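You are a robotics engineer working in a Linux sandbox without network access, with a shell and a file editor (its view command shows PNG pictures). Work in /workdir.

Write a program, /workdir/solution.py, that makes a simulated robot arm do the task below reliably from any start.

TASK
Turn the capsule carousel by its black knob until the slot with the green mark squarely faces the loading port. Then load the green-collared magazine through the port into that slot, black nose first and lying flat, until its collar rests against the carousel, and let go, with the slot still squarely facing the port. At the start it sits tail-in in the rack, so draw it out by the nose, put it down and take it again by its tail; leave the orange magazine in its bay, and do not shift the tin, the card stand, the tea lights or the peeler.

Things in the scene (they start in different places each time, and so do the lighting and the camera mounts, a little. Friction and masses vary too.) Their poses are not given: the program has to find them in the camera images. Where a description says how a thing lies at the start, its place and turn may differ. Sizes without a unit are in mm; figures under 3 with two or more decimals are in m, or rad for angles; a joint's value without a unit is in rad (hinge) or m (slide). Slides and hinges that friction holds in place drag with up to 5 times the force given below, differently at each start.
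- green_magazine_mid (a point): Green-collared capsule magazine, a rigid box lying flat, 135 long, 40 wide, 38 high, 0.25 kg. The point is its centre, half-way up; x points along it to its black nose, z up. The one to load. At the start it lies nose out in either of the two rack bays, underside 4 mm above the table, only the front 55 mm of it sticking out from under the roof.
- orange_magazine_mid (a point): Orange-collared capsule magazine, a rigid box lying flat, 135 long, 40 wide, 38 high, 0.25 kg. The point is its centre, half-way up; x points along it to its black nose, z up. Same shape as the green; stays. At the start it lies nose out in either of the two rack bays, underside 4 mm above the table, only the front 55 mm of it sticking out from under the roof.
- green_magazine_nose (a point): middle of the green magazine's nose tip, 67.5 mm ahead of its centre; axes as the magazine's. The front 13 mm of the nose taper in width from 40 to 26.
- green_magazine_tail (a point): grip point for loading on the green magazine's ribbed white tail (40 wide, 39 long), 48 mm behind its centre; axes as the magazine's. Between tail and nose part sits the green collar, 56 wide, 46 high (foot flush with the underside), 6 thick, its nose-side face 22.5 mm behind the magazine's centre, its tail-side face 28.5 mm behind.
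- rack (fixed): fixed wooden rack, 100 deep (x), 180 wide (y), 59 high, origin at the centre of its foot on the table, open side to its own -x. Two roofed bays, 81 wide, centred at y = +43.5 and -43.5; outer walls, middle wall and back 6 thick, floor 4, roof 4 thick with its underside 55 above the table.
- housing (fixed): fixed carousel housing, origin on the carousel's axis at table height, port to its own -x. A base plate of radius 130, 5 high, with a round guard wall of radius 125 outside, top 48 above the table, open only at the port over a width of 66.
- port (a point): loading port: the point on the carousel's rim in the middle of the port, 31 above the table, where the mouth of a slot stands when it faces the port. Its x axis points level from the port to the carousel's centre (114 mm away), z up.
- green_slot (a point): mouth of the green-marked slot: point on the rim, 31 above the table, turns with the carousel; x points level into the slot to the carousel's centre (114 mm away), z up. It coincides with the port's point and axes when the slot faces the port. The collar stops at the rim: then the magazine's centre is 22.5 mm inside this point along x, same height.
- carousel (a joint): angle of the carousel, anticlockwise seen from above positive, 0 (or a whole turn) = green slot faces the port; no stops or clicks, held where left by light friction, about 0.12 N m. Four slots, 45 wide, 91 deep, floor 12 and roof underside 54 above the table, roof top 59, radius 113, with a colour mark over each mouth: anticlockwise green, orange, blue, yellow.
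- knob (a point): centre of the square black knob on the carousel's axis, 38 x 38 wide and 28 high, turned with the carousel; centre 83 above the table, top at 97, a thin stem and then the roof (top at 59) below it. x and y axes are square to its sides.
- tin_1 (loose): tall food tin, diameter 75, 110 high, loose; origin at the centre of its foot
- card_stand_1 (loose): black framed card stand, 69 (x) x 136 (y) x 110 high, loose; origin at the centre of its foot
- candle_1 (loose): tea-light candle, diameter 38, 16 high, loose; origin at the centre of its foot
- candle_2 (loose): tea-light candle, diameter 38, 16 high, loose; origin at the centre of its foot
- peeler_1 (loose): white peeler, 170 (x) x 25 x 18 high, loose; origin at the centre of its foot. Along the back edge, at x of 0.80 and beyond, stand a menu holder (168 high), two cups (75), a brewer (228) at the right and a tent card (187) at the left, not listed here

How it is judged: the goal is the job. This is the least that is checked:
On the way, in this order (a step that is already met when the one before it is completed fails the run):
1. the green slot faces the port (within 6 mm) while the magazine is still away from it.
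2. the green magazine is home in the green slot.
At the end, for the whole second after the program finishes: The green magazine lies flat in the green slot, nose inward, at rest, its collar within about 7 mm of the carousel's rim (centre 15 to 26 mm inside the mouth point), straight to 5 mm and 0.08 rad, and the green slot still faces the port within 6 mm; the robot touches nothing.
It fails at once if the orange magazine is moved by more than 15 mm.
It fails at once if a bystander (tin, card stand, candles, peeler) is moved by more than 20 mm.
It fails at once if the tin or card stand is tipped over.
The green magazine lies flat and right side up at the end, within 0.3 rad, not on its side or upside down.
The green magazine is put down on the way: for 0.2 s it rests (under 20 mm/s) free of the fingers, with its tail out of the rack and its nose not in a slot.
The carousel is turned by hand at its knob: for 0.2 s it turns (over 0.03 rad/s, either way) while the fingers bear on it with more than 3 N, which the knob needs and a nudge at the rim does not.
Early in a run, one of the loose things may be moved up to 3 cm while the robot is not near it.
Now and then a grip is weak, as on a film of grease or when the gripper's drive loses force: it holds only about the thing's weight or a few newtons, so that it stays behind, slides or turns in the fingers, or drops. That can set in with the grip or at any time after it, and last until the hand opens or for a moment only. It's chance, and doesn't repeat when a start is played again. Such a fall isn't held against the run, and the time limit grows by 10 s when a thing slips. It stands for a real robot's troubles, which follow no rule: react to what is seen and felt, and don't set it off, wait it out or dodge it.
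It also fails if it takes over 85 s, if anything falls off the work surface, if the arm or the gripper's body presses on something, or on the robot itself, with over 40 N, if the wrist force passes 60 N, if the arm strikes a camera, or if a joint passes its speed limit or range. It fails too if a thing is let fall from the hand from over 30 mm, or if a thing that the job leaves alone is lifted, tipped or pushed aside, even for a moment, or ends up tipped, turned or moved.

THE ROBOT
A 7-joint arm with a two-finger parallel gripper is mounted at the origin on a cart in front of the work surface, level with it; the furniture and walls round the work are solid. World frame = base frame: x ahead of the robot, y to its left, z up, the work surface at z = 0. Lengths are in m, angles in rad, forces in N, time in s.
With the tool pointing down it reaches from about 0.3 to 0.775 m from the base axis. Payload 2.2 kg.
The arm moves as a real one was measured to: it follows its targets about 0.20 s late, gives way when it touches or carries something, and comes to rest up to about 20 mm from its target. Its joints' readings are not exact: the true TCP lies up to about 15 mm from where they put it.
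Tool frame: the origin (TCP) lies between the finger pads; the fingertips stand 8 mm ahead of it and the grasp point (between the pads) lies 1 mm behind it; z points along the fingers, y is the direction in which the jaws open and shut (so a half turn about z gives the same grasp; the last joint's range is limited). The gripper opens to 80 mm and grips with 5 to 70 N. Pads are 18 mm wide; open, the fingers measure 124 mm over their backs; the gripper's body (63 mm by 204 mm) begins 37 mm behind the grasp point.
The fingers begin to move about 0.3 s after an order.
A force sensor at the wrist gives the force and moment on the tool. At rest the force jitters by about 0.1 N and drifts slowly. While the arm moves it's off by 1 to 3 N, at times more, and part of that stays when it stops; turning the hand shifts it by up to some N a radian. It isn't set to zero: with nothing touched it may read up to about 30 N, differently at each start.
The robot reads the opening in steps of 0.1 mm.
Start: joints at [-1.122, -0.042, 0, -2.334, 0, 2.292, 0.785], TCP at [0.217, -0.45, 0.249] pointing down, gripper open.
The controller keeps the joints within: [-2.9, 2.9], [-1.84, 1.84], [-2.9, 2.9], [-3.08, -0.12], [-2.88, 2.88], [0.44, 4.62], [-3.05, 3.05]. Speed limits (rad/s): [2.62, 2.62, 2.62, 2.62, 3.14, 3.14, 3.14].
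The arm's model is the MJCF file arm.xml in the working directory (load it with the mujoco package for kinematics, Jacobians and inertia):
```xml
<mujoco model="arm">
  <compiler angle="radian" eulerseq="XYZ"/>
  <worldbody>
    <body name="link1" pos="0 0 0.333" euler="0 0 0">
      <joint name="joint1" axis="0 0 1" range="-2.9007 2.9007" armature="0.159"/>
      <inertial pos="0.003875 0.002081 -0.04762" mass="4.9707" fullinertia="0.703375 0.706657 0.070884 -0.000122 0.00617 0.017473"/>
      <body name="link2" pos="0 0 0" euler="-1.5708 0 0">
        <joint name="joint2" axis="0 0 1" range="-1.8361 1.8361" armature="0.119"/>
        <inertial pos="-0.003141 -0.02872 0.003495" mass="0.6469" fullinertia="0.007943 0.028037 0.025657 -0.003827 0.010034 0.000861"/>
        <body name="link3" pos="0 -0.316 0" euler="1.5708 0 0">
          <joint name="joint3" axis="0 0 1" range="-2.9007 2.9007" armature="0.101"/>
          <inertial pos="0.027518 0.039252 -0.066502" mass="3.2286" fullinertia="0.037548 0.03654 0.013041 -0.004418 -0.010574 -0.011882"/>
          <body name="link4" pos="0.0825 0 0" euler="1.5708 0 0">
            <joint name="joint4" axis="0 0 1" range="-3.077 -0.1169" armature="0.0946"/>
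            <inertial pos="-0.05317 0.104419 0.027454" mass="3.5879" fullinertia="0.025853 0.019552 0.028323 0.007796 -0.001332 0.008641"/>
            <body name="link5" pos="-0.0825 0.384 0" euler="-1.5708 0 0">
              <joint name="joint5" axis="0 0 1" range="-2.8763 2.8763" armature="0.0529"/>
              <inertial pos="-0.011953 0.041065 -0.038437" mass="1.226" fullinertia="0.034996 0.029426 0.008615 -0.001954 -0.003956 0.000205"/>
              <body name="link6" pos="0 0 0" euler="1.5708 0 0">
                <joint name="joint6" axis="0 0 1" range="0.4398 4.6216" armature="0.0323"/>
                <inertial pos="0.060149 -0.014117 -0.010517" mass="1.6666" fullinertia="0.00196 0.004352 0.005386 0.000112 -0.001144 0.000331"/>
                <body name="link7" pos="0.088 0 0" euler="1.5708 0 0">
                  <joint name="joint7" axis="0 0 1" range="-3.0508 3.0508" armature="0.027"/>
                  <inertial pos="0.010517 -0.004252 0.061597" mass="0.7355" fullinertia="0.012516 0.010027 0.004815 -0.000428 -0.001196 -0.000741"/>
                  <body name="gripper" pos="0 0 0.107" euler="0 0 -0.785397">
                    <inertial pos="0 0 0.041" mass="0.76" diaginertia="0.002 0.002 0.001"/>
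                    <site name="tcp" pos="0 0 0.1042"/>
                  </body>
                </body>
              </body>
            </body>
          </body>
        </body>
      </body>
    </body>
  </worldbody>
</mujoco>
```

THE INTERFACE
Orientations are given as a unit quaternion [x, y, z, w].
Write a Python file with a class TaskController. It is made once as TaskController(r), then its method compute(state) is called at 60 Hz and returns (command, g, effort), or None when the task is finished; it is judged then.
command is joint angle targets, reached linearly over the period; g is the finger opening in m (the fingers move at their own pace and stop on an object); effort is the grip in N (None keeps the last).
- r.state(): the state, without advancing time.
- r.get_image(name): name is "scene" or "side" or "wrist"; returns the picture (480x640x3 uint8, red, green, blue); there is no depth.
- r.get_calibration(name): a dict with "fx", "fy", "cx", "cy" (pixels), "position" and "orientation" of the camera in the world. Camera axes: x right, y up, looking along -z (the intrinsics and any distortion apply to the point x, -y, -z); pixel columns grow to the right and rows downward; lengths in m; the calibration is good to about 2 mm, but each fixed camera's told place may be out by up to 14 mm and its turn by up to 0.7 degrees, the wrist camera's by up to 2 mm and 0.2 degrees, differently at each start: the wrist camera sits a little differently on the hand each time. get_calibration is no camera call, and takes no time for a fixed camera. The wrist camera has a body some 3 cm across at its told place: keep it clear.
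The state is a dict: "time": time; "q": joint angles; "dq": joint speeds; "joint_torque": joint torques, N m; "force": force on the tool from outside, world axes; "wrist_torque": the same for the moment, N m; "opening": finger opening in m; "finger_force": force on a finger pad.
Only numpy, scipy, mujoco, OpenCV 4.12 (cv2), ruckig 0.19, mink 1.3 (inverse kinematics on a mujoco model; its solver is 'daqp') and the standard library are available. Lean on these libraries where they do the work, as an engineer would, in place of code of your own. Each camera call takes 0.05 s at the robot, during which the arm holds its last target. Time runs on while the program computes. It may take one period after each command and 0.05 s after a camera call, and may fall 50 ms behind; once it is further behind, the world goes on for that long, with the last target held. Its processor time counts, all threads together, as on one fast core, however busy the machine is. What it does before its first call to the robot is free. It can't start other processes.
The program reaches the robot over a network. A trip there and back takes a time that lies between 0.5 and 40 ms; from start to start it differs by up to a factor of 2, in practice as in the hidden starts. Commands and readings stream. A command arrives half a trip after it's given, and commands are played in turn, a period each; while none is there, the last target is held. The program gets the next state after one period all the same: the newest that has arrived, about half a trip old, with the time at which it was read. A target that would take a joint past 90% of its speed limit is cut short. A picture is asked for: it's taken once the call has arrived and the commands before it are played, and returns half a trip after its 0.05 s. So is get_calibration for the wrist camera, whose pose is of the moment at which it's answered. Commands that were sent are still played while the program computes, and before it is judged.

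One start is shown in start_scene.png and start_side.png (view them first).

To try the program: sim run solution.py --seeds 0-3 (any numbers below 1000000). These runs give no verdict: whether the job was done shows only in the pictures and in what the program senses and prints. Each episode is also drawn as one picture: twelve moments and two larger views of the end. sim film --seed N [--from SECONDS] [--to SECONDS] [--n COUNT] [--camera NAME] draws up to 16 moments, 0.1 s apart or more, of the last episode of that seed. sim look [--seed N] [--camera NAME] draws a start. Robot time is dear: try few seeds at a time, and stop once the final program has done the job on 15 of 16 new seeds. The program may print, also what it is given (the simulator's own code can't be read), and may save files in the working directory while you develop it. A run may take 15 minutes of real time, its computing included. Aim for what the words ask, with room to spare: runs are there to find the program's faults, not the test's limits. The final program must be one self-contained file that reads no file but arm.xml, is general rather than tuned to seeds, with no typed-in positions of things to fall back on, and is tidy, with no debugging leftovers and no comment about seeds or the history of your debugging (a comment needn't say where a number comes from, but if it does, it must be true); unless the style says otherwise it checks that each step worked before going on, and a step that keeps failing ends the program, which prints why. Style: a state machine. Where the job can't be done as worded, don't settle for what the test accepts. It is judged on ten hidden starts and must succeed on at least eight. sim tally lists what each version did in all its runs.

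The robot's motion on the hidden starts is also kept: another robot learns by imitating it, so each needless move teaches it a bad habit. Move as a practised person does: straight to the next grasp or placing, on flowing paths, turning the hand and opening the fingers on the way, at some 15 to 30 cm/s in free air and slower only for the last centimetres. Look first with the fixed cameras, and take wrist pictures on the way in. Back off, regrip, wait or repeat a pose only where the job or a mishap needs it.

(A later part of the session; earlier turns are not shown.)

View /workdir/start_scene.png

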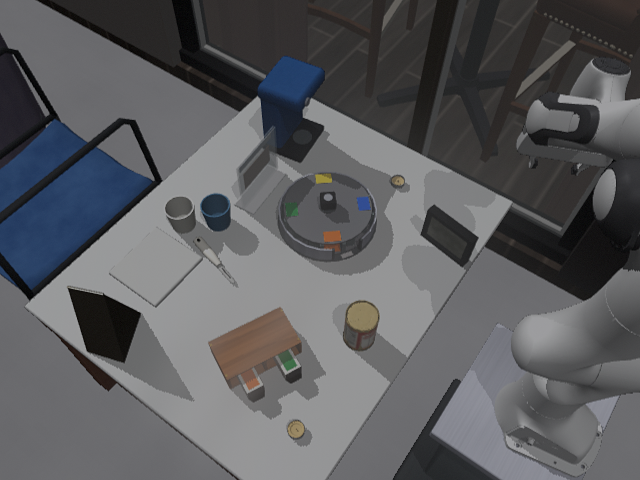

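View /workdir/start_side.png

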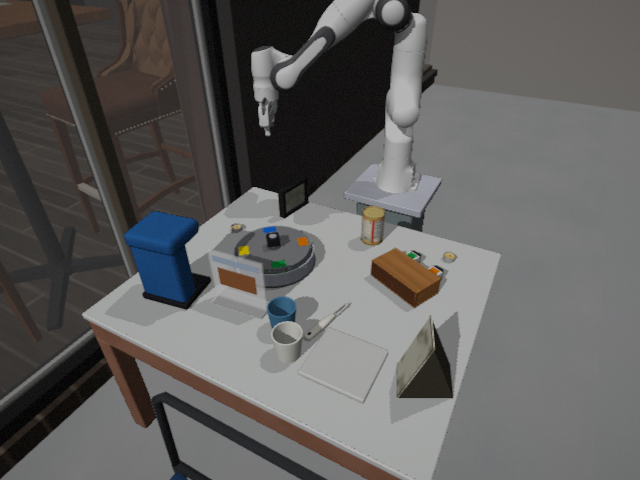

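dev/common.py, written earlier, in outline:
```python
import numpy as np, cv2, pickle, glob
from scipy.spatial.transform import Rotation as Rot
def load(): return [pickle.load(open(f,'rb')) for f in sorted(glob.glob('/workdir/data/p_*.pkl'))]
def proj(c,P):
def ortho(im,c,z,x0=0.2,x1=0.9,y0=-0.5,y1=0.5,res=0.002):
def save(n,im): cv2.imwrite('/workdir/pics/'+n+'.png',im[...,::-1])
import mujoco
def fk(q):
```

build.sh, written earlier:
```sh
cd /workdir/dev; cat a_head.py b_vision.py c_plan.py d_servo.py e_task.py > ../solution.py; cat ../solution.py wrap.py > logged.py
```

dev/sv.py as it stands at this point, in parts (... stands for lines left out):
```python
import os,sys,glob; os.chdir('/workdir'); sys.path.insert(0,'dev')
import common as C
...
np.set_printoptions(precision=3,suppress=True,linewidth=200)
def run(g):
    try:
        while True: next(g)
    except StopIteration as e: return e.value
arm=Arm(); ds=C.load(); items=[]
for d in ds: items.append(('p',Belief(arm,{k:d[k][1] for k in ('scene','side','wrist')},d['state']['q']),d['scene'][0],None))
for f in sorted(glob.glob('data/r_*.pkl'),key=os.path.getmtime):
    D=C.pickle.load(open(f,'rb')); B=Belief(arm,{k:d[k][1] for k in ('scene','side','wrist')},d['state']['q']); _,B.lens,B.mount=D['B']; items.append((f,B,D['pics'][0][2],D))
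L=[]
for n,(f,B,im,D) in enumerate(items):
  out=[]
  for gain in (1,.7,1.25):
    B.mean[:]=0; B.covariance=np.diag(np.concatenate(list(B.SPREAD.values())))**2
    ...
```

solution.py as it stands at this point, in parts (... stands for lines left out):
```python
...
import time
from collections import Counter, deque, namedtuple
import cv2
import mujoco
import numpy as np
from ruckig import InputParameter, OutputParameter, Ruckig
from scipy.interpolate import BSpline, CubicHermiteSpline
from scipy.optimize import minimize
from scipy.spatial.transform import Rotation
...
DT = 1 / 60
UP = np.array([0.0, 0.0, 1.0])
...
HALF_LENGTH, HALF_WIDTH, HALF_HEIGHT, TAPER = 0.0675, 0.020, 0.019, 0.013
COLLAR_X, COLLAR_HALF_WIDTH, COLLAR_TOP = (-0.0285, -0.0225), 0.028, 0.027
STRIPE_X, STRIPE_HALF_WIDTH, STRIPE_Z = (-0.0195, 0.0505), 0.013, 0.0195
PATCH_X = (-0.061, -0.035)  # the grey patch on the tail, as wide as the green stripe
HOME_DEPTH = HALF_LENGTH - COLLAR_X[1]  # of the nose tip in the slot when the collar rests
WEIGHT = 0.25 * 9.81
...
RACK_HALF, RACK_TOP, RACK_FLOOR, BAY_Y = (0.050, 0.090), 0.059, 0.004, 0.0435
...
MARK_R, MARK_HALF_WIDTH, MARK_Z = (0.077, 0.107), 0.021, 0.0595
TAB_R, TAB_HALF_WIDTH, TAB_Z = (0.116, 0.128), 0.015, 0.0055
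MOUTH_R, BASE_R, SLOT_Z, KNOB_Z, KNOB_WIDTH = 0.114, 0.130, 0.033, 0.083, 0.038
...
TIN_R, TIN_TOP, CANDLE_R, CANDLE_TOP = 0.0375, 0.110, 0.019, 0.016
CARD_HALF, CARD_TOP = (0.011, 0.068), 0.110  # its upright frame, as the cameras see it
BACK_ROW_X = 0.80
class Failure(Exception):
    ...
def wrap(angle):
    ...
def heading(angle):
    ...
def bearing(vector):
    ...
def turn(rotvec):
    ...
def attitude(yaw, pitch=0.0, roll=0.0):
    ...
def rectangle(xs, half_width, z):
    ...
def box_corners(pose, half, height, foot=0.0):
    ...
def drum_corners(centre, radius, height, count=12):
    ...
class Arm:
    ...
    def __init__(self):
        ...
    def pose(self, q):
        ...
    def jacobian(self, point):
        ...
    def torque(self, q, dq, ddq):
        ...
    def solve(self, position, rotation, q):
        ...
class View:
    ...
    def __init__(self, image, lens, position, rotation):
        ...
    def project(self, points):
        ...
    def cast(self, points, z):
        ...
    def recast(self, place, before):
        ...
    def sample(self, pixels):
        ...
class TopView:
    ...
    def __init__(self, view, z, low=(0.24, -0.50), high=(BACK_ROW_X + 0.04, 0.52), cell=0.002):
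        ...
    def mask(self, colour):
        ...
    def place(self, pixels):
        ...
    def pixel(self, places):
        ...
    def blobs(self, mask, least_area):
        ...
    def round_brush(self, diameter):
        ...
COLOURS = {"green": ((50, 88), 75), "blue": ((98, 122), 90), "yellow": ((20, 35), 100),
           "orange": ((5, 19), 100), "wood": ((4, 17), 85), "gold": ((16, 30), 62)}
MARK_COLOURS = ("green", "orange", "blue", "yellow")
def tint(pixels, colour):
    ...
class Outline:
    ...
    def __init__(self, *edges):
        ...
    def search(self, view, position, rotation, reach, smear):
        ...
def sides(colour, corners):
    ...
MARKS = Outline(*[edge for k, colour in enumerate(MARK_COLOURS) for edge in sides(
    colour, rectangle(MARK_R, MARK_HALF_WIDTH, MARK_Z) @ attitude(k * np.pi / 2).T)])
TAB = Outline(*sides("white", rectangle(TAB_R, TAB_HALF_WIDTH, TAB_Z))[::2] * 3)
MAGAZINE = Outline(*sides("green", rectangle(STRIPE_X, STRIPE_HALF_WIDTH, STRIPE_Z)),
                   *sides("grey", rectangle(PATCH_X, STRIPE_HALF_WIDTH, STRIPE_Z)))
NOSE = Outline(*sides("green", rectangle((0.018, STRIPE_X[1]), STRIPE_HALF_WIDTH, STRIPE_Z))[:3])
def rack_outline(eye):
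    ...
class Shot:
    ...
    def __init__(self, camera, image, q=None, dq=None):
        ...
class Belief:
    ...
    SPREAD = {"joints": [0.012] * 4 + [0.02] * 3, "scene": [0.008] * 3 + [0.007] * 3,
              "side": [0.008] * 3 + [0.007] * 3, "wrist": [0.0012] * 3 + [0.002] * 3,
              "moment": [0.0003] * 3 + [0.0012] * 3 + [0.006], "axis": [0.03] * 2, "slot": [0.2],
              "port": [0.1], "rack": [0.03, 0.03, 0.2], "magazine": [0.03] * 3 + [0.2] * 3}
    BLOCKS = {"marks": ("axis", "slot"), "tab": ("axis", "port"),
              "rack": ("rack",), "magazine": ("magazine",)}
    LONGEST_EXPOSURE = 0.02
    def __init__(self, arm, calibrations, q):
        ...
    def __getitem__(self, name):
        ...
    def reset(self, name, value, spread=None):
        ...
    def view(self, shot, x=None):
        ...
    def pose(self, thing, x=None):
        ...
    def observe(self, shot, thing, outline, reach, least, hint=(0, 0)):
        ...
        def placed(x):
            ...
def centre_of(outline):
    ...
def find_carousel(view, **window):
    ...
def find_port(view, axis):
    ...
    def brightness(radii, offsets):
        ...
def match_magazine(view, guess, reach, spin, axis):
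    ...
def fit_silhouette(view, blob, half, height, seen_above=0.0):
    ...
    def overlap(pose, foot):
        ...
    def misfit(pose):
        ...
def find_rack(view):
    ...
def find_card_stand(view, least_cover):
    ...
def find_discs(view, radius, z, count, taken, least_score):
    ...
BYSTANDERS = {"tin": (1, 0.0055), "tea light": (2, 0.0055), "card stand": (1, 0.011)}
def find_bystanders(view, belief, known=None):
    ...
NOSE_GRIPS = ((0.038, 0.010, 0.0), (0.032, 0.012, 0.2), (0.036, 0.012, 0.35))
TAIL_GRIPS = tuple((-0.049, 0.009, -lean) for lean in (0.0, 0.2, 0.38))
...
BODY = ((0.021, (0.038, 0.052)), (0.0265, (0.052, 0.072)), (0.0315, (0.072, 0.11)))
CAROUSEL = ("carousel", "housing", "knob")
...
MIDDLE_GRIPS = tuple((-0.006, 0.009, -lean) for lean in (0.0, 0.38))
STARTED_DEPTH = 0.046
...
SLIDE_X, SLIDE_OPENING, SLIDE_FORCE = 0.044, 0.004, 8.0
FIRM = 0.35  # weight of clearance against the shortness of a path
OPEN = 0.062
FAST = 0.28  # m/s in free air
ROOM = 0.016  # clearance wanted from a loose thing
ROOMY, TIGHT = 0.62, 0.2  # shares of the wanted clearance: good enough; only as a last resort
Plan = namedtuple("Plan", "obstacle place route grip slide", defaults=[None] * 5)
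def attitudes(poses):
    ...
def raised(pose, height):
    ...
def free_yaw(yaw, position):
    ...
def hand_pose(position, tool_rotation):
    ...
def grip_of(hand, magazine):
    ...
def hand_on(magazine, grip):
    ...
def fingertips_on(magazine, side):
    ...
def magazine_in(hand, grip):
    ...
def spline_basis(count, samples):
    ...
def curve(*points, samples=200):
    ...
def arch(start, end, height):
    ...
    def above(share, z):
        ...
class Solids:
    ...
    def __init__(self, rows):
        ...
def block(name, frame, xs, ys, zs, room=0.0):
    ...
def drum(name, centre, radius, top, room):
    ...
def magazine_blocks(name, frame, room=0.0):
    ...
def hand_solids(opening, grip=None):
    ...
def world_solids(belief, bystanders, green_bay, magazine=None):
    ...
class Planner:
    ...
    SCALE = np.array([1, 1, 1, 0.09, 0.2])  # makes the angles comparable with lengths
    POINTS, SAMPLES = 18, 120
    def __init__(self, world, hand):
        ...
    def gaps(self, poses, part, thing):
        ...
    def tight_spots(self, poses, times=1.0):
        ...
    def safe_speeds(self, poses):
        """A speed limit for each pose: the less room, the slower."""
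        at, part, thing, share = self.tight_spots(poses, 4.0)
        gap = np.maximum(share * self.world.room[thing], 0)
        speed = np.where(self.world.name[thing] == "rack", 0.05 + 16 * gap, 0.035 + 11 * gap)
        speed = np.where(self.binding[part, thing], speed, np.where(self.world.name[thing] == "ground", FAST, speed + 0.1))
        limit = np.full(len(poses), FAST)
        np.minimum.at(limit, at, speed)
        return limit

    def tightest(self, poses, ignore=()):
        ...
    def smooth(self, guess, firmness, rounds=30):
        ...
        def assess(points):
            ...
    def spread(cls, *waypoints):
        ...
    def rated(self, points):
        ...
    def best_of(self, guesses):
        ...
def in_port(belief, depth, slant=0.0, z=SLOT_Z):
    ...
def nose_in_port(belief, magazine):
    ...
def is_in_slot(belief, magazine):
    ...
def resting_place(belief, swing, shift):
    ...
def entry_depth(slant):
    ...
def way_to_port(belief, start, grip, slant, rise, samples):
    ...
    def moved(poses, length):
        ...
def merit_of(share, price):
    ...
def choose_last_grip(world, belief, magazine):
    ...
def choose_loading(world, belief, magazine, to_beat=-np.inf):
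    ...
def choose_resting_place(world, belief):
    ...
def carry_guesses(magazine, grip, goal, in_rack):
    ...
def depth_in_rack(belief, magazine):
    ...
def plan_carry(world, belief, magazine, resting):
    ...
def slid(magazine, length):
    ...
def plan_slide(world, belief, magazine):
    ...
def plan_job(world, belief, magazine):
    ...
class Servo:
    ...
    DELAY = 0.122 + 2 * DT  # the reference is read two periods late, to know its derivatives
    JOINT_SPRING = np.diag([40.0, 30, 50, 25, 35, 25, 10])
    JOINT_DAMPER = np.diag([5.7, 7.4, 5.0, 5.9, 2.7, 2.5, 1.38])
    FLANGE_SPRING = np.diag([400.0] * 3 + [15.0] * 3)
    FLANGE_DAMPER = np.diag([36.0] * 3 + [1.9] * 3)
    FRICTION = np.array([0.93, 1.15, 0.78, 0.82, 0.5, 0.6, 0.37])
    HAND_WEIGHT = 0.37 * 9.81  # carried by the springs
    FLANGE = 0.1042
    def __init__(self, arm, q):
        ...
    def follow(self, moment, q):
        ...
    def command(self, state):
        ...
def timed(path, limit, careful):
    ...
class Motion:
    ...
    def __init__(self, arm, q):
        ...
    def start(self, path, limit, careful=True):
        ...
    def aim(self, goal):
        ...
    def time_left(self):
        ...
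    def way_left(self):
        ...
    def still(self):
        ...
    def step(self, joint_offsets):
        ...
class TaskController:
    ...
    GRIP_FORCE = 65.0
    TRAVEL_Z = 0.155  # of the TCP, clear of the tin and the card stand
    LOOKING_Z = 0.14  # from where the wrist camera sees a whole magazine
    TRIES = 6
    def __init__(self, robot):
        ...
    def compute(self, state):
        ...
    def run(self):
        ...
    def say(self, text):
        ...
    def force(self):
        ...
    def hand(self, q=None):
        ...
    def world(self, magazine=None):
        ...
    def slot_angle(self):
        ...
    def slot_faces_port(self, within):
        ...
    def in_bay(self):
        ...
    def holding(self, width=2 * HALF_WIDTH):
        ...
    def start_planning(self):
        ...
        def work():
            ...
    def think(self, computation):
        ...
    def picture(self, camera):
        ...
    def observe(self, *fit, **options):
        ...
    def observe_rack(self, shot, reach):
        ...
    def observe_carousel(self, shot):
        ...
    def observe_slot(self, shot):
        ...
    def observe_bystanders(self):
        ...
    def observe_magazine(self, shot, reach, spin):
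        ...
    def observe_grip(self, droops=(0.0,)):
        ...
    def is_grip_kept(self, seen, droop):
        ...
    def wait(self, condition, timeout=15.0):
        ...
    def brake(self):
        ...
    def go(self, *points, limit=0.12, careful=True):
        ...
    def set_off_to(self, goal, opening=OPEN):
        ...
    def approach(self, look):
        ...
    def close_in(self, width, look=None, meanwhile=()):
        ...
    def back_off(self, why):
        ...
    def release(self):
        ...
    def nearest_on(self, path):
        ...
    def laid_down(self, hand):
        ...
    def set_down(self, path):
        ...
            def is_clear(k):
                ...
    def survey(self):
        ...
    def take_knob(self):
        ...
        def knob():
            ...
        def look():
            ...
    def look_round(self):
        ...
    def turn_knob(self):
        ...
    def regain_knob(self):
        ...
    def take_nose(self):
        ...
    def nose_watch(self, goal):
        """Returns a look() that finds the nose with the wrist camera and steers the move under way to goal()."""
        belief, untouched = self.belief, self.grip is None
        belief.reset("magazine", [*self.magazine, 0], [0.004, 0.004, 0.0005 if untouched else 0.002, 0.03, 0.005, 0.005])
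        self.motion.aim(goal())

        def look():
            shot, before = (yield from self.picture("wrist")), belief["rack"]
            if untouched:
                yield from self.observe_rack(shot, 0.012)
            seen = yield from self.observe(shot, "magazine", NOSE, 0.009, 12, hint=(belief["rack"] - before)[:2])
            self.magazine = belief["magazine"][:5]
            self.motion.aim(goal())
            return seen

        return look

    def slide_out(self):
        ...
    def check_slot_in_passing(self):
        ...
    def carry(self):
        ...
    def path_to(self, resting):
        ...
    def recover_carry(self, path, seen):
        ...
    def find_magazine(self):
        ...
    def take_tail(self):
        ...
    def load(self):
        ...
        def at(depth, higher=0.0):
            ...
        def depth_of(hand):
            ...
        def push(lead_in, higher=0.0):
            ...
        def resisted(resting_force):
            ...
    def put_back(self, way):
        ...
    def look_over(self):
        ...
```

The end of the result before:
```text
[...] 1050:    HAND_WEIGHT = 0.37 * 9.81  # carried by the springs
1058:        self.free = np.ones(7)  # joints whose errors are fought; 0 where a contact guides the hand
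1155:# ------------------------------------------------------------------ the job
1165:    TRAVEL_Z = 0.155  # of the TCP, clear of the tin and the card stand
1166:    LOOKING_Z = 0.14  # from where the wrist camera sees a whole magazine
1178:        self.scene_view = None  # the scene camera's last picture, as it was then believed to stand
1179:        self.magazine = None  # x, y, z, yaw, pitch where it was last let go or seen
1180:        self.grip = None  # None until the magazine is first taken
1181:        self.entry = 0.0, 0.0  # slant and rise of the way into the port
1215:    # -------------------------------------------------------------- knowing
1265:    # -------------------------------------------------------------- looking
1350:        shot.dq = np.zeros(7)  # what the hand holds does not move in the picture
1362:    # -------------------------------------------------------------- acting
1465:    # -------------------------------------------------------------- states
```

```bash
cd /workdir/dev; python - <<'E'
s=open('c_plan.py').read()
s=s.replace('''        speed = np.where(self.binding[part, thing], speed, np.where(self.world.name[thing] == "ground", FAST, speed + 0.1))
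''','''        speed = np.where(self.world.name[thing] == "ground", FAST, speed + 0.1 * ~self.binding[part, thing])
''')
open('c_plan.py','w').write(s)
s=open('e_task.py').read()
s=s.replace('''        belief.reset("magazine", [*self.magazine, 0], [0.004, 0.004, 0.0005 if untouched else 0.002, 0.03, 0.005, 0.005])
''','''        spread = [0.004, 0.004, 0.0005 if untouched else 0.002, 0.03, 0.005, 0.005]
        belief.reset("magazine", [*self.magazine, 0], spread)
''')
open('e_task.py','w').write(s)
E
sh build.sh; cd ..; sim run solution.py --seeds 200-203; sim tally | tail -2
```

```text
seed 200: ran (23.31 s)
  peaks (forces smoothed over 0.04 s; joint_speed as a share of its limit): {'wrist_N': 8.66, 'joint_speed': 0.54}
  printed:
      0.0 s  survey
      0.1 s  take_knob
      3.8 s  turn_knob
      6.9 s  the green slot is +0.2 mm from the port
      7.5 s  take_nose
      8.7 s  the green slot is +0.0 mm from the port
     10.7 s  carry
     15.2 s  find_magazine
     15.3 s  take_tail
     16.9 s  load
     19.9 s  look_over
     21.3 s  look_over
     22.0 s  the collar is 1.2 mm from the rim
     22.0 s  the green slot is +0.3 mm from the port
     22.0 s  done
seed 201: ran (24.0 s)
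  peaks (forces smoothed over 0.04 s; joint_speed as a share of its limit): {'wrist_N': 9.44, 'joint_speed': 0.5}
  printed:
      0.0 s  survey
      0.1 s  take_knob
      3.6 s  turn_knob
      6.4 s  the green slot is +0.5 mm from the port
      7.0 s  take_nose
      8.1 s  the green slot is +0.3 mm from the port
     10.7 s  carry
     16.5 s  find_magazine
     16.5 s  take_tail
     18.4 s  load
     21.4 s  look_over
     22.7 s  the collar is 3.0 mm from the rim
     22.7 s  the green slot is -0.8 mm from the port
     22.7 s  done
seed 202: ran (25.62 s)
  peaks (forces smoothed over 0.04 s; joint_speed as a share of its limit): {'wrist_N': 8.91, 'joint_speed': 0.54}
  printed:
      0.0 s  survey
      0.1 s  take_knob
      3.7 s  turn_knob
      6.4 s  the green slot is -0.9 mm from the port
      7.0 s  take_nose
      8.1 s  the green slot is -0.6 mm from the port
     10.9 s  carry
     18.0 s  find_magazine
     18.1 s  take_tail
     19.9 s  load
     22.9 s  look_over
     24.3 s  the collar is 3.3 mm from the rim
     24.3 s  the green slot is -1.1 mm from the port
     24.3 s  done
seed 203: ran (25.54 s)
  peaks (forces smoothed over 0.04 s; joint_speed as a share of its limit): {'wrist_N': 9.36, 'joint_speed': 0.5}
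  printed:
      0.0 s  survey
      0.1 s  take_knob
      4.3 s  turn_knob
      7.0 s  the green slot is -2.0 mm from the port
      7.5 s  the green slot is +0.4 mm from the port
      8.1 s  take_nose
      9.1 s  the green slot is +0.9 mm from the port
     11.6 s  carry
     16.1 s  find_magazine
     16.2 s  take_tail
     18.1 s  load
     21.5 s  look_over
     23.0 s  look_over
     24.1 s  gave up: the green magazine is not to be seen lying right side up
seed 200 drawn, picture: /workdir/pics/film_88_200.png
seed 201 drawn, picture: /workdir/pics/film_88_201.png
seed 202 drawn, picture: /workdir/pics/film_88_202.png
seed 203 drawn, picture: /workdir/pics/film_88_203.png
4 run
version 10, dev/logged.py: 1 runs, on seeds 105; peak wrist force 8 N, highest fall 0 mm, largest shift of a thing to be left alone 0 mm
version 11, solution.py as it stands: 4 runs, on seeds 200-203; peak wrist force 9 N, highest fall 0 mm, largest shift of a thing to be left alone 0 mm
```

View /workdir/pics/film_88_203.png

View /workdir/pics/film_88_200.png

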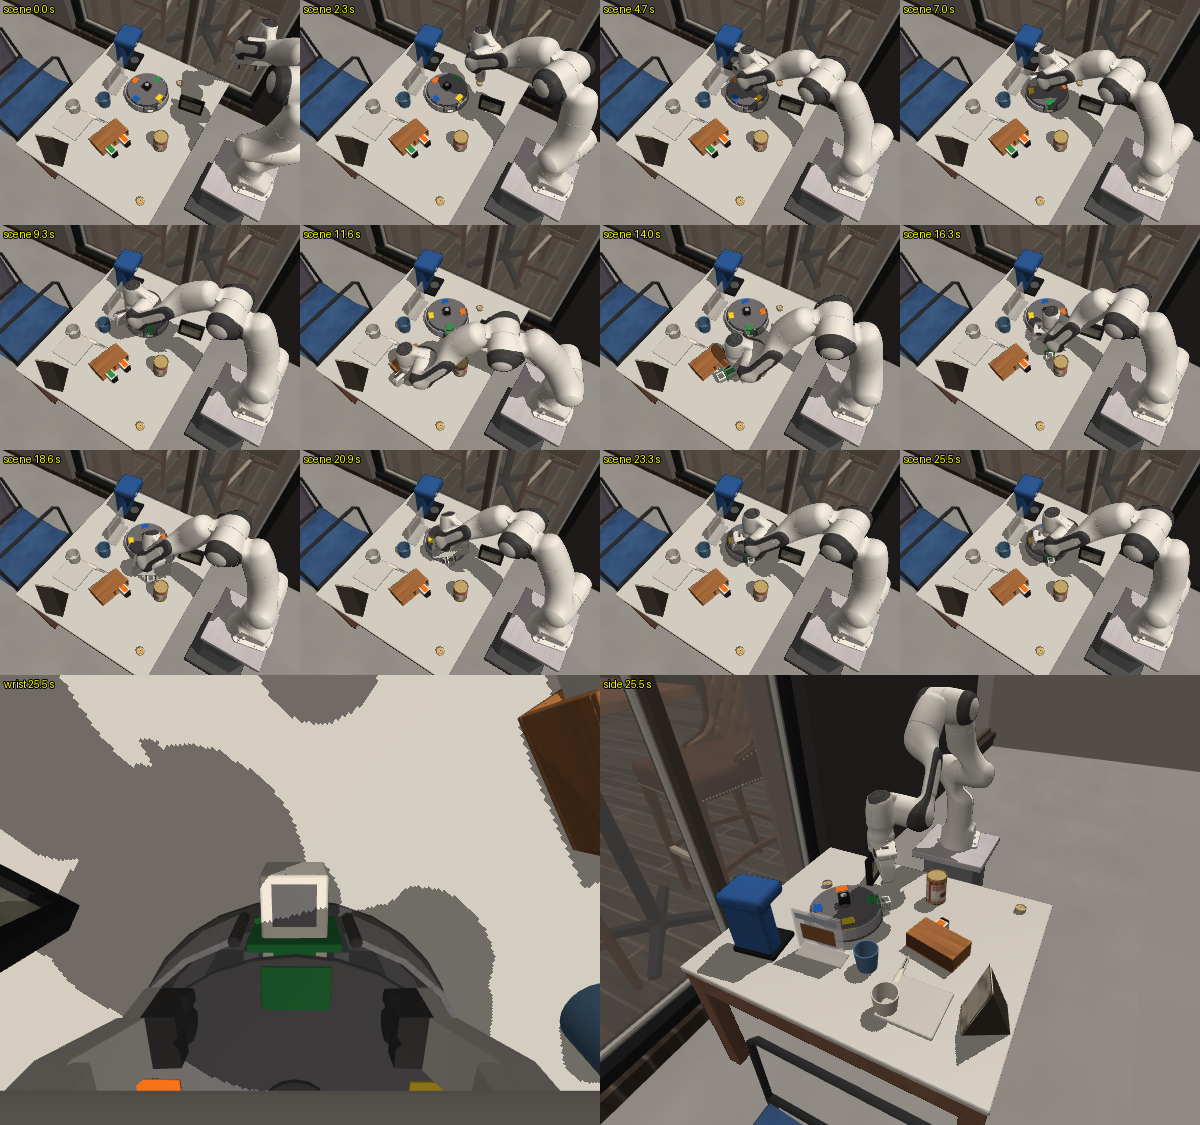

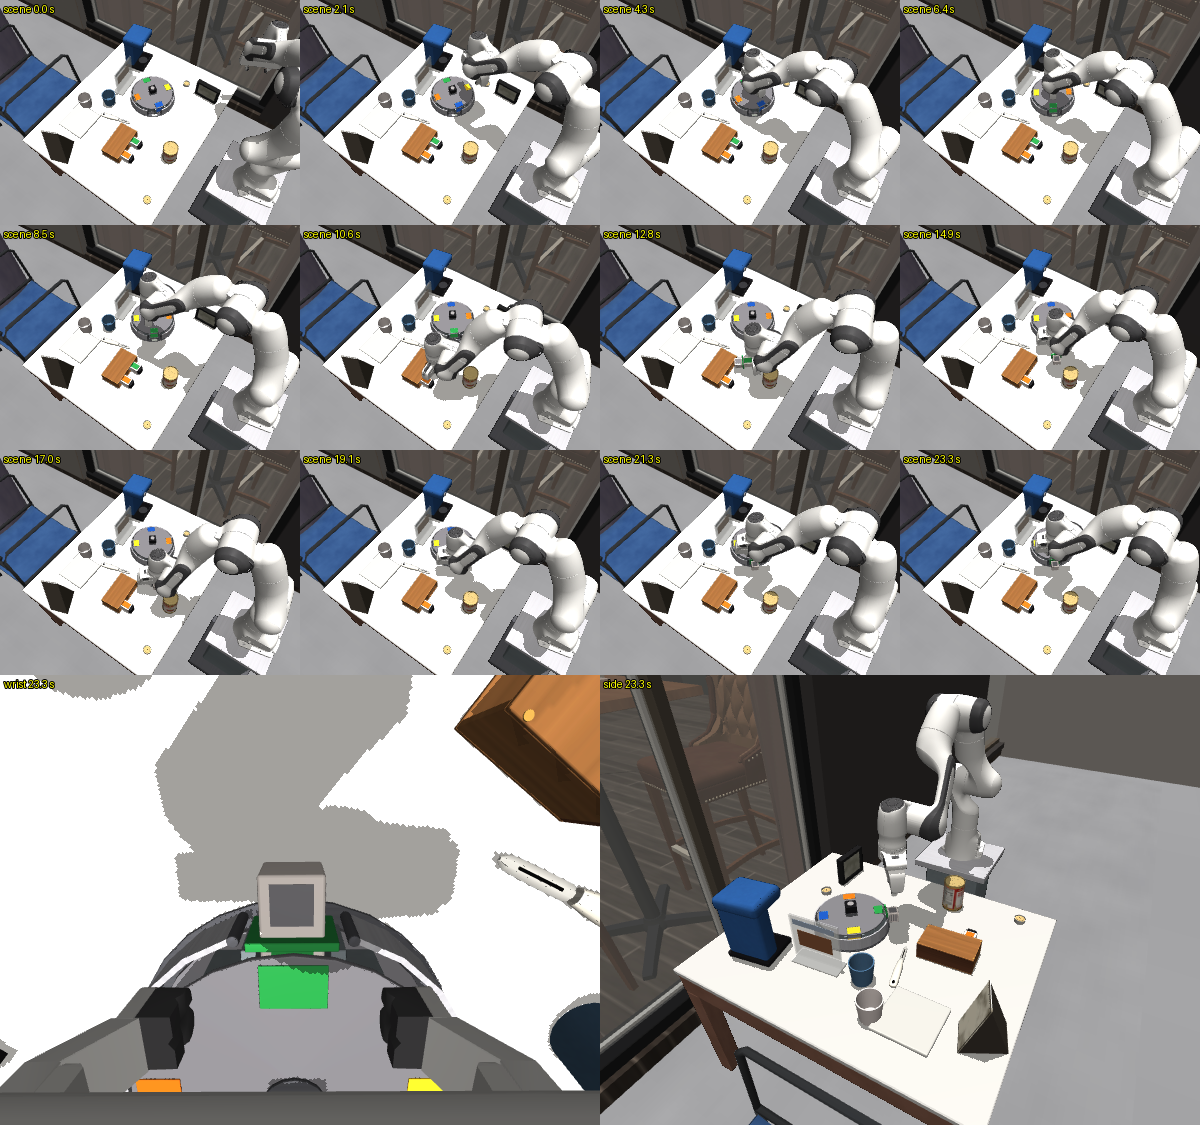

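```bash
cd /workdir/dev; cat > fin.py <<'E'
import os,sys,glob; os.chdir('/workdir'); sys.path.insert(0,'dev')
import common as C
exec(open('solution.py').read())
np.set_printoptions(precision=4,suppress=True,linewidth=200)
def run(g):
    try:
        while True: next(g)
    except StopIteration as e: return e.value
arm=Arm(); d=C.load()[0]; T=[]
COLLAR=sides("green", rectangle(COLLAR_X, COLLAR_HALF_WIDTH, COLLAR_TOP))[:3]
SE=Outline(*sides("grey", rectangle(PATCH_X, STRIPE_HALF_WIDTH, STRIPE_Z)),*COLLAR)
for f in sorted(glob.glob('data/r_*.pkl'),key=os.path.getmtime):
    D=C.pickle.load(open(f,'rb'))
    if D['msg'][-1][1]!='done': continue
    B=Belief(arm,{k:d[k][1] for k in ('scene','side','wrist')},d['state']['q']); mean,B.lens,B.mount=D['B']
    p=[p for p in D['pics'] if p[1]=='wrist'][-1]; sh=Shot('wrist',p[2],p[3],p[4]); out=[]
    def fresh(): B.mean=mean.copy(); B.covariance=np.eye(len(mean))*1e-8
    fresh(); exp=in_port(B,HOME_DEPTH,0,.031); r=run(match_magazine(B.view(sh),exp,.11,.9,B['axis']))
    sh_=lambda m:np.round([(HOME_DEPTH-nose_in_port(B,m)[0])*1e3,nose_in_port(B,m)[1]*1e3,m[2]*1e3,wrap(m[3]-exp[3])*100,m[4]*100],1)
    for o,sp in ((MAGAZINE,[.006,.006,.005,.06,.06,.01]),(SE,[.006,.006,.005,.06,.06,.01]),(SE,[.006,.006,.0005,.06,.004,.004])):
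        fresh(); B.reset('magazine',[*exp,0],sp); ok=run(B.observe(sh,'magazine',o,.005,13)); v=B.view(sh); P,R=B.pose('magazine'); fo,px,n,_=o.search(v,P,R,3,np.zeros((len(o.points),2))); u=v.project(o.points@R.T+P); e=((px-u)*n).sum(1)
        out+=[int(ok),(fo&(abs(e)<1)).sum(),sh_(B['magazine'])]
    print(f[5:-4],'rough',None if r is None else sh_(r)[[0,1,3]],*out)
    im=cv2.resize(p[2],None,fx=2.5,fy=2.5)
    for k in u: cv2.circle(im,(k*2.5+.75).round().astype(int).tolist(),1,(255,0,255),-1)
    T.append(cv2.getRectSubPix(np.clip(im*1.4,0,255).astype(np.uint8),(360,360),(u.mean(0)*2.5).tolist()))
T+=[T[0]*0]*5; C.save('z',np.vstack([np.hstack(T[i*5:i*5+5]) for i in range((len(T)-1)//5)]))
E
python fin.py
```

View /workdir/pics/z.png

```text
r_7349 rough [-0.6  2.8  0. ] 1 24 [ 0.9 -0.3 32.   0.9 -1.9] 1 38 [ 0.7 -0.2 32.1  0.8 -2.2] 1 38 [ 1.  -0.  31.   0.6 -0. ]
r_2328 rough [-0.6  7.2 -8. ] 1 22 [ 0.9 -1.5 32.3  0.7 -2.5] 1 36 [ 0.9 -1.6 32.7  0.8 -2.6] 1 31 [ 1.1 -1.1 31.   0.3 -0. ]
r_16305 rough [-0.5  2.8  0. ] 1 24 [ 1.  -0.5 32.   1.1 -2.5] 1 36 [ 0.9 -0.6 31.7  1.2 -2.5] 1 36 [ 1.4 -0.7 30.9  1.3 -0.1]
r_3425 rough [ 0.3 -8.2  8. ] 1 24 [ 1.  -0.2 32.7  0.1 -4.2] 1 35 [ 0.9 -0.2 32.3  0.  -4. ] 1 35 [ 1.6 -0.  31.  -0.1 -0. ]
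r_7568 rough [ 0.2 -8.2  8. ] 1 24 [ 1.2 -1.  32.3  0.3 -1.8] 1 35 [ 1.2 -1.1 32.7  0.4 -2.2] 1 34 [ 1.3 -0.4 31.1 -0.2 -0. ]
r_5426 rough [ 0.2 -5.4  8. ] 1 24 [ 1.9  0.7 32.1  0.5 -2.4] 1 35 [ 1.8  1.  32.   0.2 -2.5] 1 34 [ 2.4  1.1 31.1  0.1 -0. ]
r_6407 rough [-0.4 -2.8  0. ] 1 24 [ 1.2 -0.5 32.  -0.7 -2. ] 1 37 [ 1.1 -0.4 32.1 -0.8 -2.3] 1 37 [ 1.4 -0.7 31.  -0.5 -0. ]
r_10982 rough [-1.1 -1.7  0. ] 1 24 [ 0.8 -1.5 31.5  0.  -3.2] 1 36 [ 0.6 -1.6 31.6  0.2 -3.7] 1 37 [ 1.5 -1.6 30.8  0.1 -0.1]
r_5863 rough [-1.2 -6.8  8. ] 1 24 [ 1.8 -1.  34.   0.7 -2.8] 1 37 [ 1.7 -0.6 34.2  0.3 -3.1] 1 32 [ 1.7 -0.8 31.4  0.5  0.1]
r_3268 rough [0. 0. 0.] 1 24 [ 0.5 -0.8 31.8 -0.1 -2. ] 1 38 [ 0.4 -0.7 32.1 -0.2 -2.5] 1 38 [ 0.8 -0.7 31.  -0.2 -0. ]
r_14774 rough [-0. -0.  0.] 1 24 [ 1.1 -0.2 32.1  0.3 -2.6] 1 37 [ 1.   0.3 32.3 -0.2 -2.9] 1 36 [ 1.5  0.6 31.  -0.3 -0. ]
r_14776 rough [-0.1  2.8  0. ] 1 24 [ 1.5  0.9 31.7  1.  -1.6] 1 35 [ 1.3  0.7 31.6  1.1 -1.8] 1 36 [ 1.7  0.7 31.   1.1 -0. ]
r_16990 rough [-0. -0.  0.] 1 24 [ 1.1  0.1 32.4 -0.6 -2.5] 1 38 [ 0.8  0.1 32.  -0.5 -2.7] 1 37 [ 1.2  0.2 30.9 -0.6 -0. ]
r_2921 rough [-0. -0.  0.] 1 24 [ 1.8 -0.4 31.8 -0.  -1.8] 1 36 [ 1.6 -0.5 31.5  0.  -2. ] 1 34 [ 2.  -0.4 31.  -0.  -0. ]
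r_1441 rough [-2.8  0.2  0. ] 1 24 [ 1.3  0.1 31.8  0.2 -2. ] 1 36 [ 1.2  0.1 31.7  0.2 -2.2] 1 36 [ 1.6  0.2 30.9  0.1 -0.1]
r_706 rough [-0. -0.  0.] 1 24 [ 1.3 -0.4 31.9  0.5 -2.1] 1 35 [ 1.  -0.6 31.8  0.6 -2.5] 1 35 [ 1.6 -0.5 31.   0.5 -0. ]
r_6094 rough [-0.  0.  0.] 1 24 [ 1.6  0.2 32.1 -0.6 -2.5] 1 36 [ 1.4  0.4 31.8 -0.7 -2.6] 1 37 [ 1.9  0.4 30.9 -0.7 -0. ]
```

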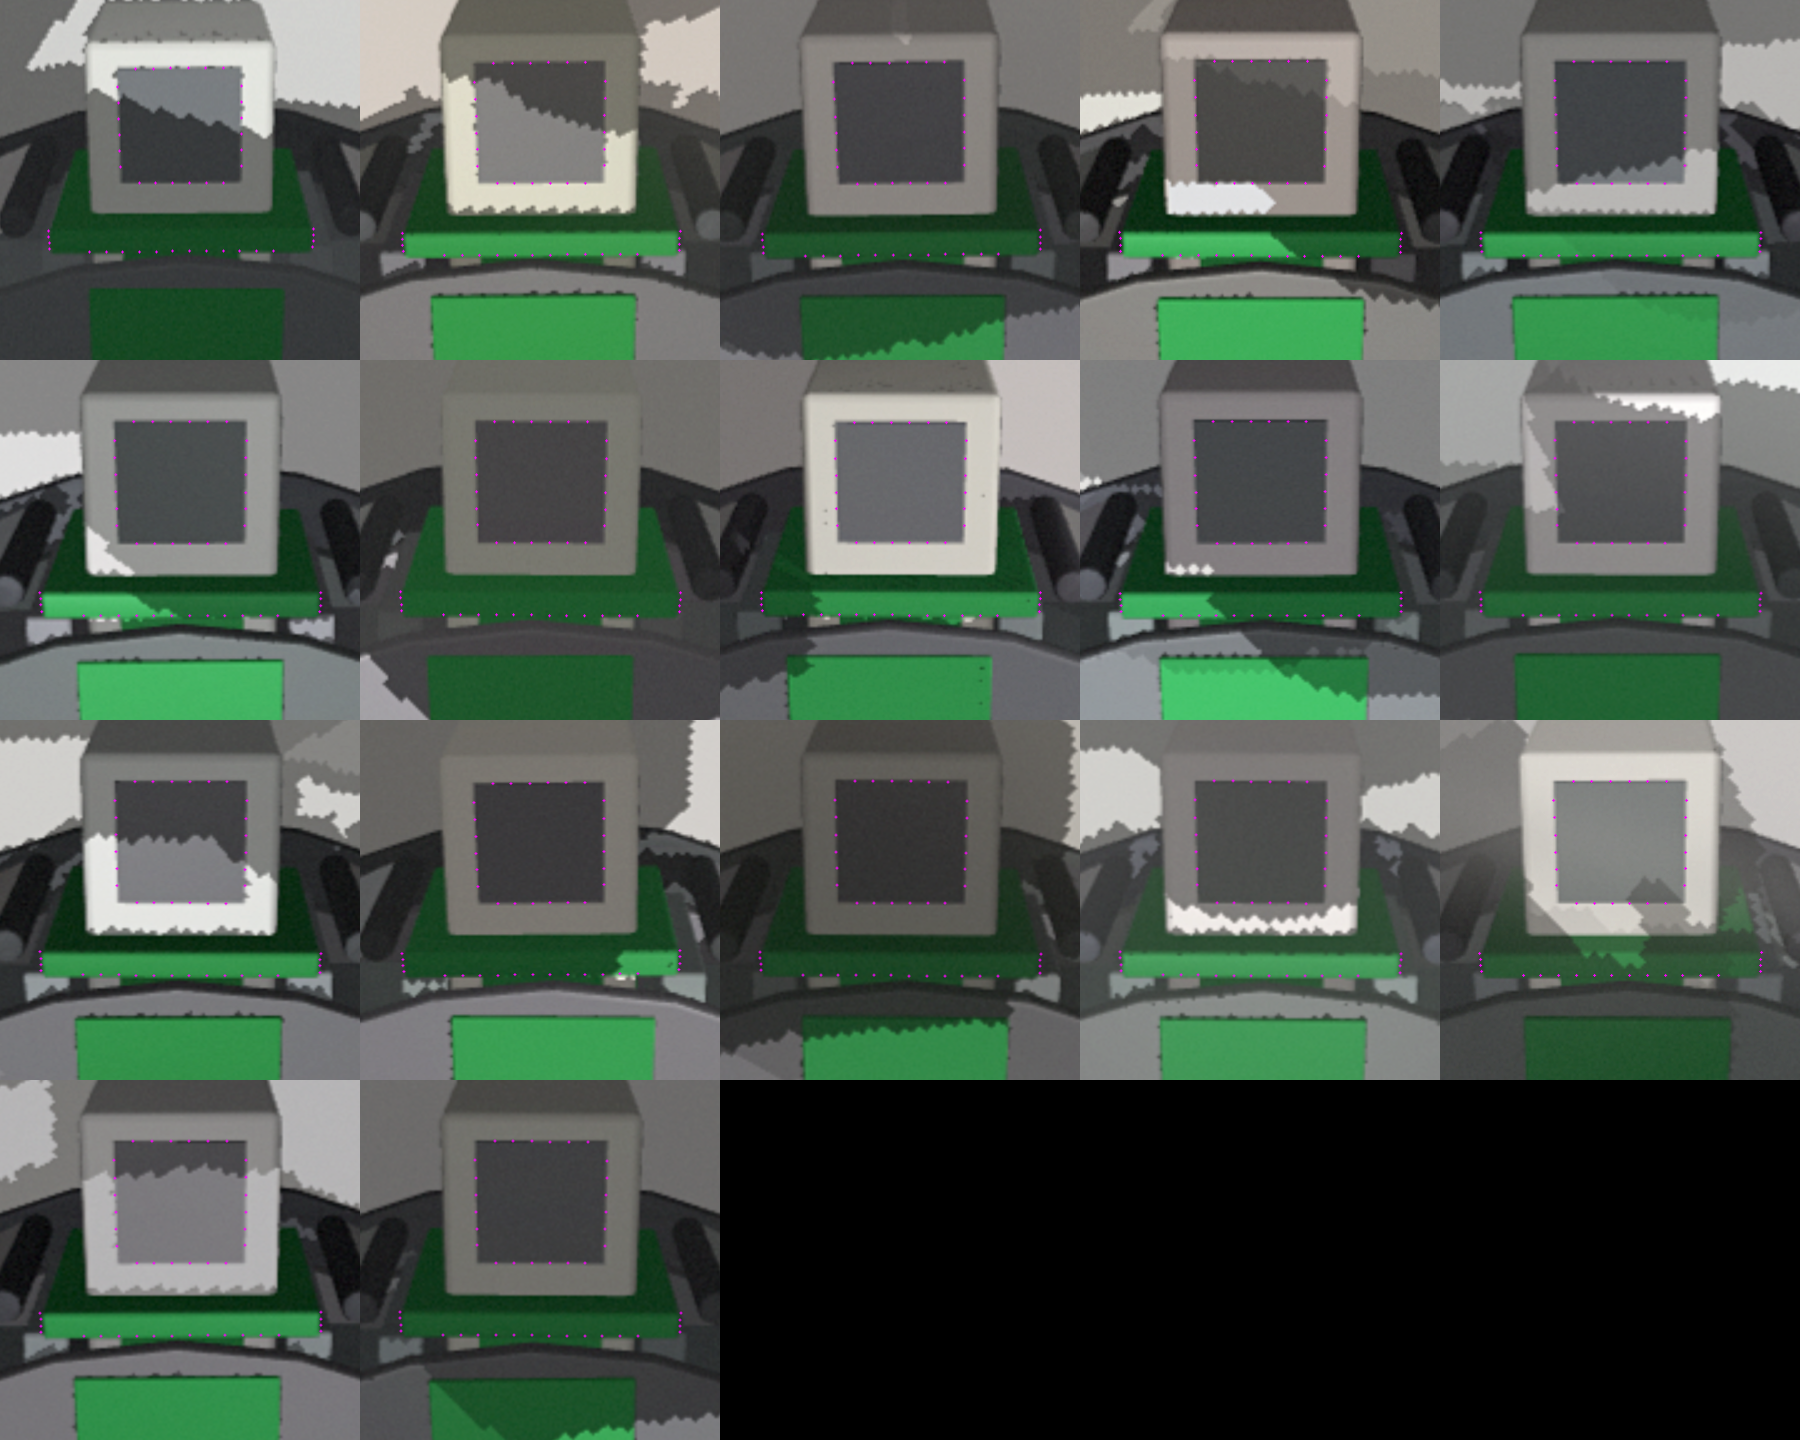

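```bash
cd /workdir/dev; python - <<'E'
import glob,os
from common import *
for f in sorted(glob.glob('/workdir/data/r_*.pkl'),key=os.path.getmtime)[-10:]:
    D=pickle.load(open(f,'rb'))
    if D['msg'][-1][1]!='done': continue
    t1=[t for t,m in D['msg'] if m=='look_over'][-1]; L=[l for l in D['log'] if t1-1.1<l[0]['time']<t1+.05]
    H=np.array([l[2] for l in L]);R=np.array([l[3] for l in L]); u=-np.array([np.cos(H[-1,3]),np.sin(H[-1,3]),0]); d=H[:,:3]@u*1e3; F=np.array([l[0]['force'] for l in L])@u
    print(f[-10:]); print(' d ',(d-d.max())[::3].round(1).tolist()); print(' r ',(R[:,:3]@u*1e3-d.max())[::3].round(1).tolist()); print(' F ',(F-F[:8].mean())[::3].round(1).tolist()); print(' ff',[round(l[0]['finger_force']) for l in L[::3]]); print(' z',(H[::3,2]*1e3).round(1).tolist())
E
```

```text
r_5863.pkl
 d  [-13.5, -10.3, -7.7, -5.6, -4.0, -2.7, -1.6, -0.7, -0.5, -0.4, -0.4, -0.3, -0.2, -0.1, -0.0, -0.0, -0.2, -0.2, -0.4, -0.8, -1.0, -0.9, -0.7]
 r  [-12.9, -9.7, -7.0, -5.0, -3.3, -2.0, -0.9, 0.1, 1.1, 2.1, 3.1, 4.1, 5.1, 6.1, 7.1, 8.1, 8.3, 8.1, 7.1, 5.1, 2.7, 1.2, 0.8]
 F  [0.1, -0.2, -0.1, -0.2, -0.4, -0.7, -0.6, -1.4, -2.0, -2.5, -2.8, -3.0, -3.6, -4.3, -4.3, -4.5, -2.3, -2.2, -0.4, -1.2, -0.8, -0.4, -0.8]
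 ff [65, 65, 65, 65, 65, 65, 65, 65, 65, 65, 65, 65, 65, 65, 65, 65, 65, 65, 65, 65, 0, 0, 0]
 z [43.0, 43.0, 43.0, 43.0, 43.0, 43.0, 43.1, 43.1, 43.1, 43.1, 43.1, 43.1, 43.2, 43.2, 43.2, 43.2, 43.1, 43.0, 42.5, 41.6, 41.6, 41.7, 41.7]
r_3268.pkl
 d  [-10.9, -8.3, -6.2, -4.6, -3.4, -2.3, -1.3, -0.6, -0.6, -0.5, -0.4, -0.3, -0.2, -0.1, -0.0, -0.0, -0.1, -0.2, -0.4, -0.8, -0.9, -0.8, -0.6]
 r  [-10.5, -7.9, -5.8, -4.2, -2.9, -1.8, -0.8, 0.2, 1.2, 2.2, 3.2, 4.2, 5.2, 6.2, 7.2, 8.2, 8.5, 8.2, 7.2, 5.1, 2.8, 1.3, 0.8]
 F  [-0.1, 0.2, 0.0, -0.1, -0.3, -0.2, -0.2, -1.8, -2.0, -2.3, -2.6, -3.1, -3.5, -4.1, -3.9, -3.6, -2.1, -2.1, -0.2, -0.4, -0.7, -0.5, -0.6]
 ff [65, 65, 65, 65, 65, 65, 65, 65, 65, 65, 65, 65, 65, 65, 65, 65, 65, 65, 65, 65, 0, 0, 0]
 z [42.2, 42.2, 42.3, 42.3, 42.3, 42.4, 42.4, 42.4, 42.4, 42.3, 42.2, 42.2, 42.1, 42.1, 42.1, 42.1, 42.0, 41.9, 41.5, 40.8, 40.8, 41.0, 41.1]
_14774.pkl
 d  [-13.8, -10.7, -8.1, -6.2, -4.6, -3.4, -2.3, -1.3, -0.4, -0.3, -0.2, -0.2, -0.2, -0.1, -0.1, -0.1, -0.2, -0.3, -0.4, -0.6, -0.7, -0.5, -0.1]
 r  [-13.8, -10.6, -8.1, -6.1, -4.5, -3.2, -2.2, -1.1, -0.1, 0.9, 1.9, 2.9, 3.9, 4.9, 5.9, 6.9, 6.9, 6.6, 5.5, 3.5, 1.7, 0.9, 0.8]
 F  [-0.2, 0.0, 0.1, 0.2, -0.3, -0.2, -0.3, -0.1, -0.2, -2.0, -2.6, -3.0, -3.8, -4.0, -5.0, -3.7, -2.9, -1.5, 0.3, -0.2, -0.6, -0.5, -0.2]
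 ff [65, 65, 65, 65, 65, 65, 65, 65, 65, 65, 65, 65, 65, 65, 65, 65, 65, 65, 65, 65, 0, 0, 0]
 z [42.8, 42.8, 42.8, 42.8, 42.8, 42.8, 42.8, 42.8, 42.8, 42.6, 42.4, 42.2, 42.1, 42.0, 42.0, 41.9, 41.9, 41.8, 41.6, 41.3, 41.0, 41.1, 41.3]
_14776.pkl
 d  [-38.4, -34.4, -30.1, -25.6, -21.1, -16.6, -12.5, -9.0, -6.1, -3.9, -2.2, -0.8, -0.0, -0.1, -0.0, -0.0, -0.2, -0.2, -0.5, -0.7, -0.7, -0.4, -0.2]
 r  [-38.5, -34.2, -29.7, -25.2, -20.7, -16.3, -12.2, -8.8, -6.1, -3.9, -2.2, -0.9, 0.2, 1.3, 2.3, 3.3, 3.7, 3.5, 2.9, 1.8, 1.1, 1.0, 1.0]
 F  [-0.2, 0.2, -0.1, 0.1, 0.4, 0.6, 0.9, 1.2, 1.1, 0.9, 0.7, 0.6, -2.9, -2.0, -2.2, -2.3, 0.1, 0.2, 1.1, 0.9, 0.7, 1.3, 1.1]
 ff [65, 65, 65, 65, 65, 65, 65, 65, 65, 65, 65, 65, 65, 65, 65, 65, 65, 65, 65, 65, 0, 0, 0]
 z [41.2, 41.2, 41.1, 41.2, 41.2, 41.2, 41.2, 41.2, 41.2, 41.2, 41.2, 41.2, 41.2, 41.2, 41.2, 41.2, 41.1, 41.0, 40.8, 40.6, 40.5, 40.7, 40.8]
_16990.pkl
 d  [-11.3, -8.9, -7.0, -5.6, -4.4, -3.4, -2.4, -1.4, -0.5, -0.1, -0.1, -0.1, -0.0, -0.0, -0.0, -0.1, -0.2, -0.2, -0.4, -0.6, -0.7, -0.7, -0.5]
 r  [-10.9, -8.4, -6.5, -4.9, -3.7, -2.6, -1.6, -0.6, 0.4, 1.4, 2.4, 3.4, 4.4, 5.4, 6.4, 7.4, 8.0, 7.9, 7.2, 5.5, 3.2, 1.6, 1.0]
 F  [-0.3, 0.3, 0.1, 0.1, 0.0, 0.2, -0.2, -0.0, -0.2, -2.0, -2.1, -2.6, -3.1, -3.6, -4.1, -4.3, -1.4, -1.8, -0.3, 0.3, -0.3, -0.2, -0.2]
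 ff [65, 65, 65, 65, 65, 65, 65, 65, 65, 65, 65, 65, 65, 65, 65, 65, 65, 65, 65, 65, 0, 0, 0]
 z [42.3, 42.3, 42.3, 42.3, 42.3, 42.3, 42.3, 42.3, 42.3, 42.3, 42.3, 42.2, 42.2, 42.2, 42.2, 42.1, 42.0, 42.0, 41.5, 40.8, 40.3, 40.1, 40.1]
r_2921.pkl
 d  [-14.4, -11.2, -8.6, -6.5, -4.9, -3.6, -2.6, -1.6, -0.6, -0.0, -0.1, -0.1, -0.0, -0.0, -0.0, -0.1, -0.2, -0.3, -0.4, -0.8, -1.0, -0.9, -0.7]
 r  [-14.4, -11.0, -8.3, -6.1, -4.4, -3.0, -1.9, -0.9, 0.1, 1.1, 2.1, 3.1, 4.1, 5.1, 6.1, 7.1, 7.5, 7.4, 6.6, 4.7, 2.6, 1.3, 0.9]
 F  [0.2, -0.2, 0.1, 0.1, -0.4, -0.5, -0.5, -0.4, -0.4, -2.3, -2.6, -2.8, -3.3, -3.5, -4.1, -3.5, -1.4, -1.4, 0.0, -0.4, -0.9, -0.5, 0.1]
 ff [65, 65, 65, 65, 65, 65, 65, 65, 65, 65, 65, 65, 65, 65, 65, 65, 65, 65, 65, 65, 0, 0, 0]
 z [42.6, 42.6, 42.6, 42.6, 42.6, 42.6, 42.6, 42.6, 42.6, 42.6, 42.6, 42.5, 42.4, 42.4, 42.4, 42.4, 42.3, 42.1, 41.5, 40.5, 39.8, 39.7, 39.8]
r_1441.pkl
 d  [-17.8, -14.0, -10.9, -8.4, -6.4, -4.8, -3.6, -2.6, -1.6, -0.6, -0.1, -0.1, -0.1, -0.0, -0.0, -0.0, -0.1, -0.2, -0.3, -0.4, -0.6, -0.5, -0.2]
 r  [-17.5, -13.6, -10.5, -8.0, -6.0, -4.4, -3.2, -2.1, -1.1, -0.1, 0.9, 1.9, 2.9, 3.9, 4.9, 5.9, 6.5, 6.4, 5.8, 4.2, 2.3, 1.2, 0.9]
 F  [0.1, 0.1, -0.1, -0.4, -0.5, -0.5, -0.6, -0.6, -0.8, -0.7, -3.1, -2.9, -3.4, -4.4, -4.7, -5.2, -2.9, -2.3, -0.6, 0.0, -0.8, -0.7, -0.7]
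 ff [65, 65, 65, 65, 65, 65, 65, 65, 65, 65, 65, 65, 65, 65, 65, 65, 65, 65, 65, 65, 0, 0, 0]
 z [41.7, 41.7, 41.7, 41.7, 41.8, 41.8, 41.8, 41.8, 41.8, 41.8, 41.7, 41.4, 41.2, 41.1, 41.1, 41.1, 41.0, 41.0, 40.9, 40.7, 40.4, 40.4, 40.6]
/r_706.pkl
 d  [-14.4, -11.2, -8.7, -6.7, -5.2, -3.9, -2.8, -1.9, -0.9, -0.1, -0.1, -0.1, -0.0, -0.0, -0.0, -0.1, -0.1, -0.2, -0.3, -0.5, -0.8, -0.8, -0.7]
 r  [-14.2, -11.0, -8.5, -6.5, -4.9, -3.6, -2.5, -1.5, -0.5, 0.5, 1.5, 2.5, 3.5, 4.5, 5.5, 6.5, 6.9, 6.8, 6.0, 4.2, 2.2, 1.2, 0.9]
 F  [0.1, -0.0, -0.1, 0.2, -0.2, -0.2, -0.3, -0.2, -0.5, -4.1, -2.6, -2.8, -3.2, -3.9, -4.9, -4.2, -2.7, -2.1, -0.3, 0.1, -0.7, -0.1, -0.3]
 ff [65, 65, 65, 65, 65, 65, 65, 65, 65, 65, 65, 65, 65, 65, 65, 65, 65, 65, 65, 65, 0, 0, 0]
 z [42.3, 42.4, 42.4, 42.4, 42.4, 42.4, 42.5, 42.5, 42.5, 42.4, 42.1, 41.9, 41.7, 41.5, 41.4, 41.4, 41.3, 41.3, 41.2, 40.9, 40.6, 40.5, 40.6]
r_6094.pkl
 d  [-15.8, -12.3, -9.4, -7.1, -5.3, -3.9, -2.7, -1.7, -0.7, -0.2, -0.2, -0.1, -0.1, -0.0, -0.0, -0.1, -0.2, -0.2, -0.4, -0.7, -0.8, -0.7, -0.4]
 r  [-16.0, -12.3, -9.2, -6.8, -4.9, -3.4, -2.2, -1.2, -0.2, 0.8, 1.8, 2.8, 3.8, 4.8, 5.8, 6.8, 7.1, 6.9, 5.9, 4.0, 2.0, 1.1, 0.8]
 F  [-0.2, 0.1, 0.2, -0.3, -0.6, -0.4, -0.4, -0.6, -0.3, -2.4, -2.3, -2.8, -3.2, -3.6, -4.1, -2.9, -1.6, -0.9, 0.1, -0.2, -0.5, -0.5, -0.3]
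 ff [65, 65, 65, 65, 65, 65, 65, 65, 65, 65, 65, 65, 65, 65, 65, 65, 65, 65, 65, 65, 0, 0, 0]
 z [43.5, 43.5, 43.5, 43.5, 43.5, 43.6, 43.6, 43.6, 43.6, 43.6, 43.5, 43.4, 43.4, 43.3, 43.3, 43.3, 43.2, 43.0, 42.3, 41.4, 40.9, 40.9, 41.0]
```

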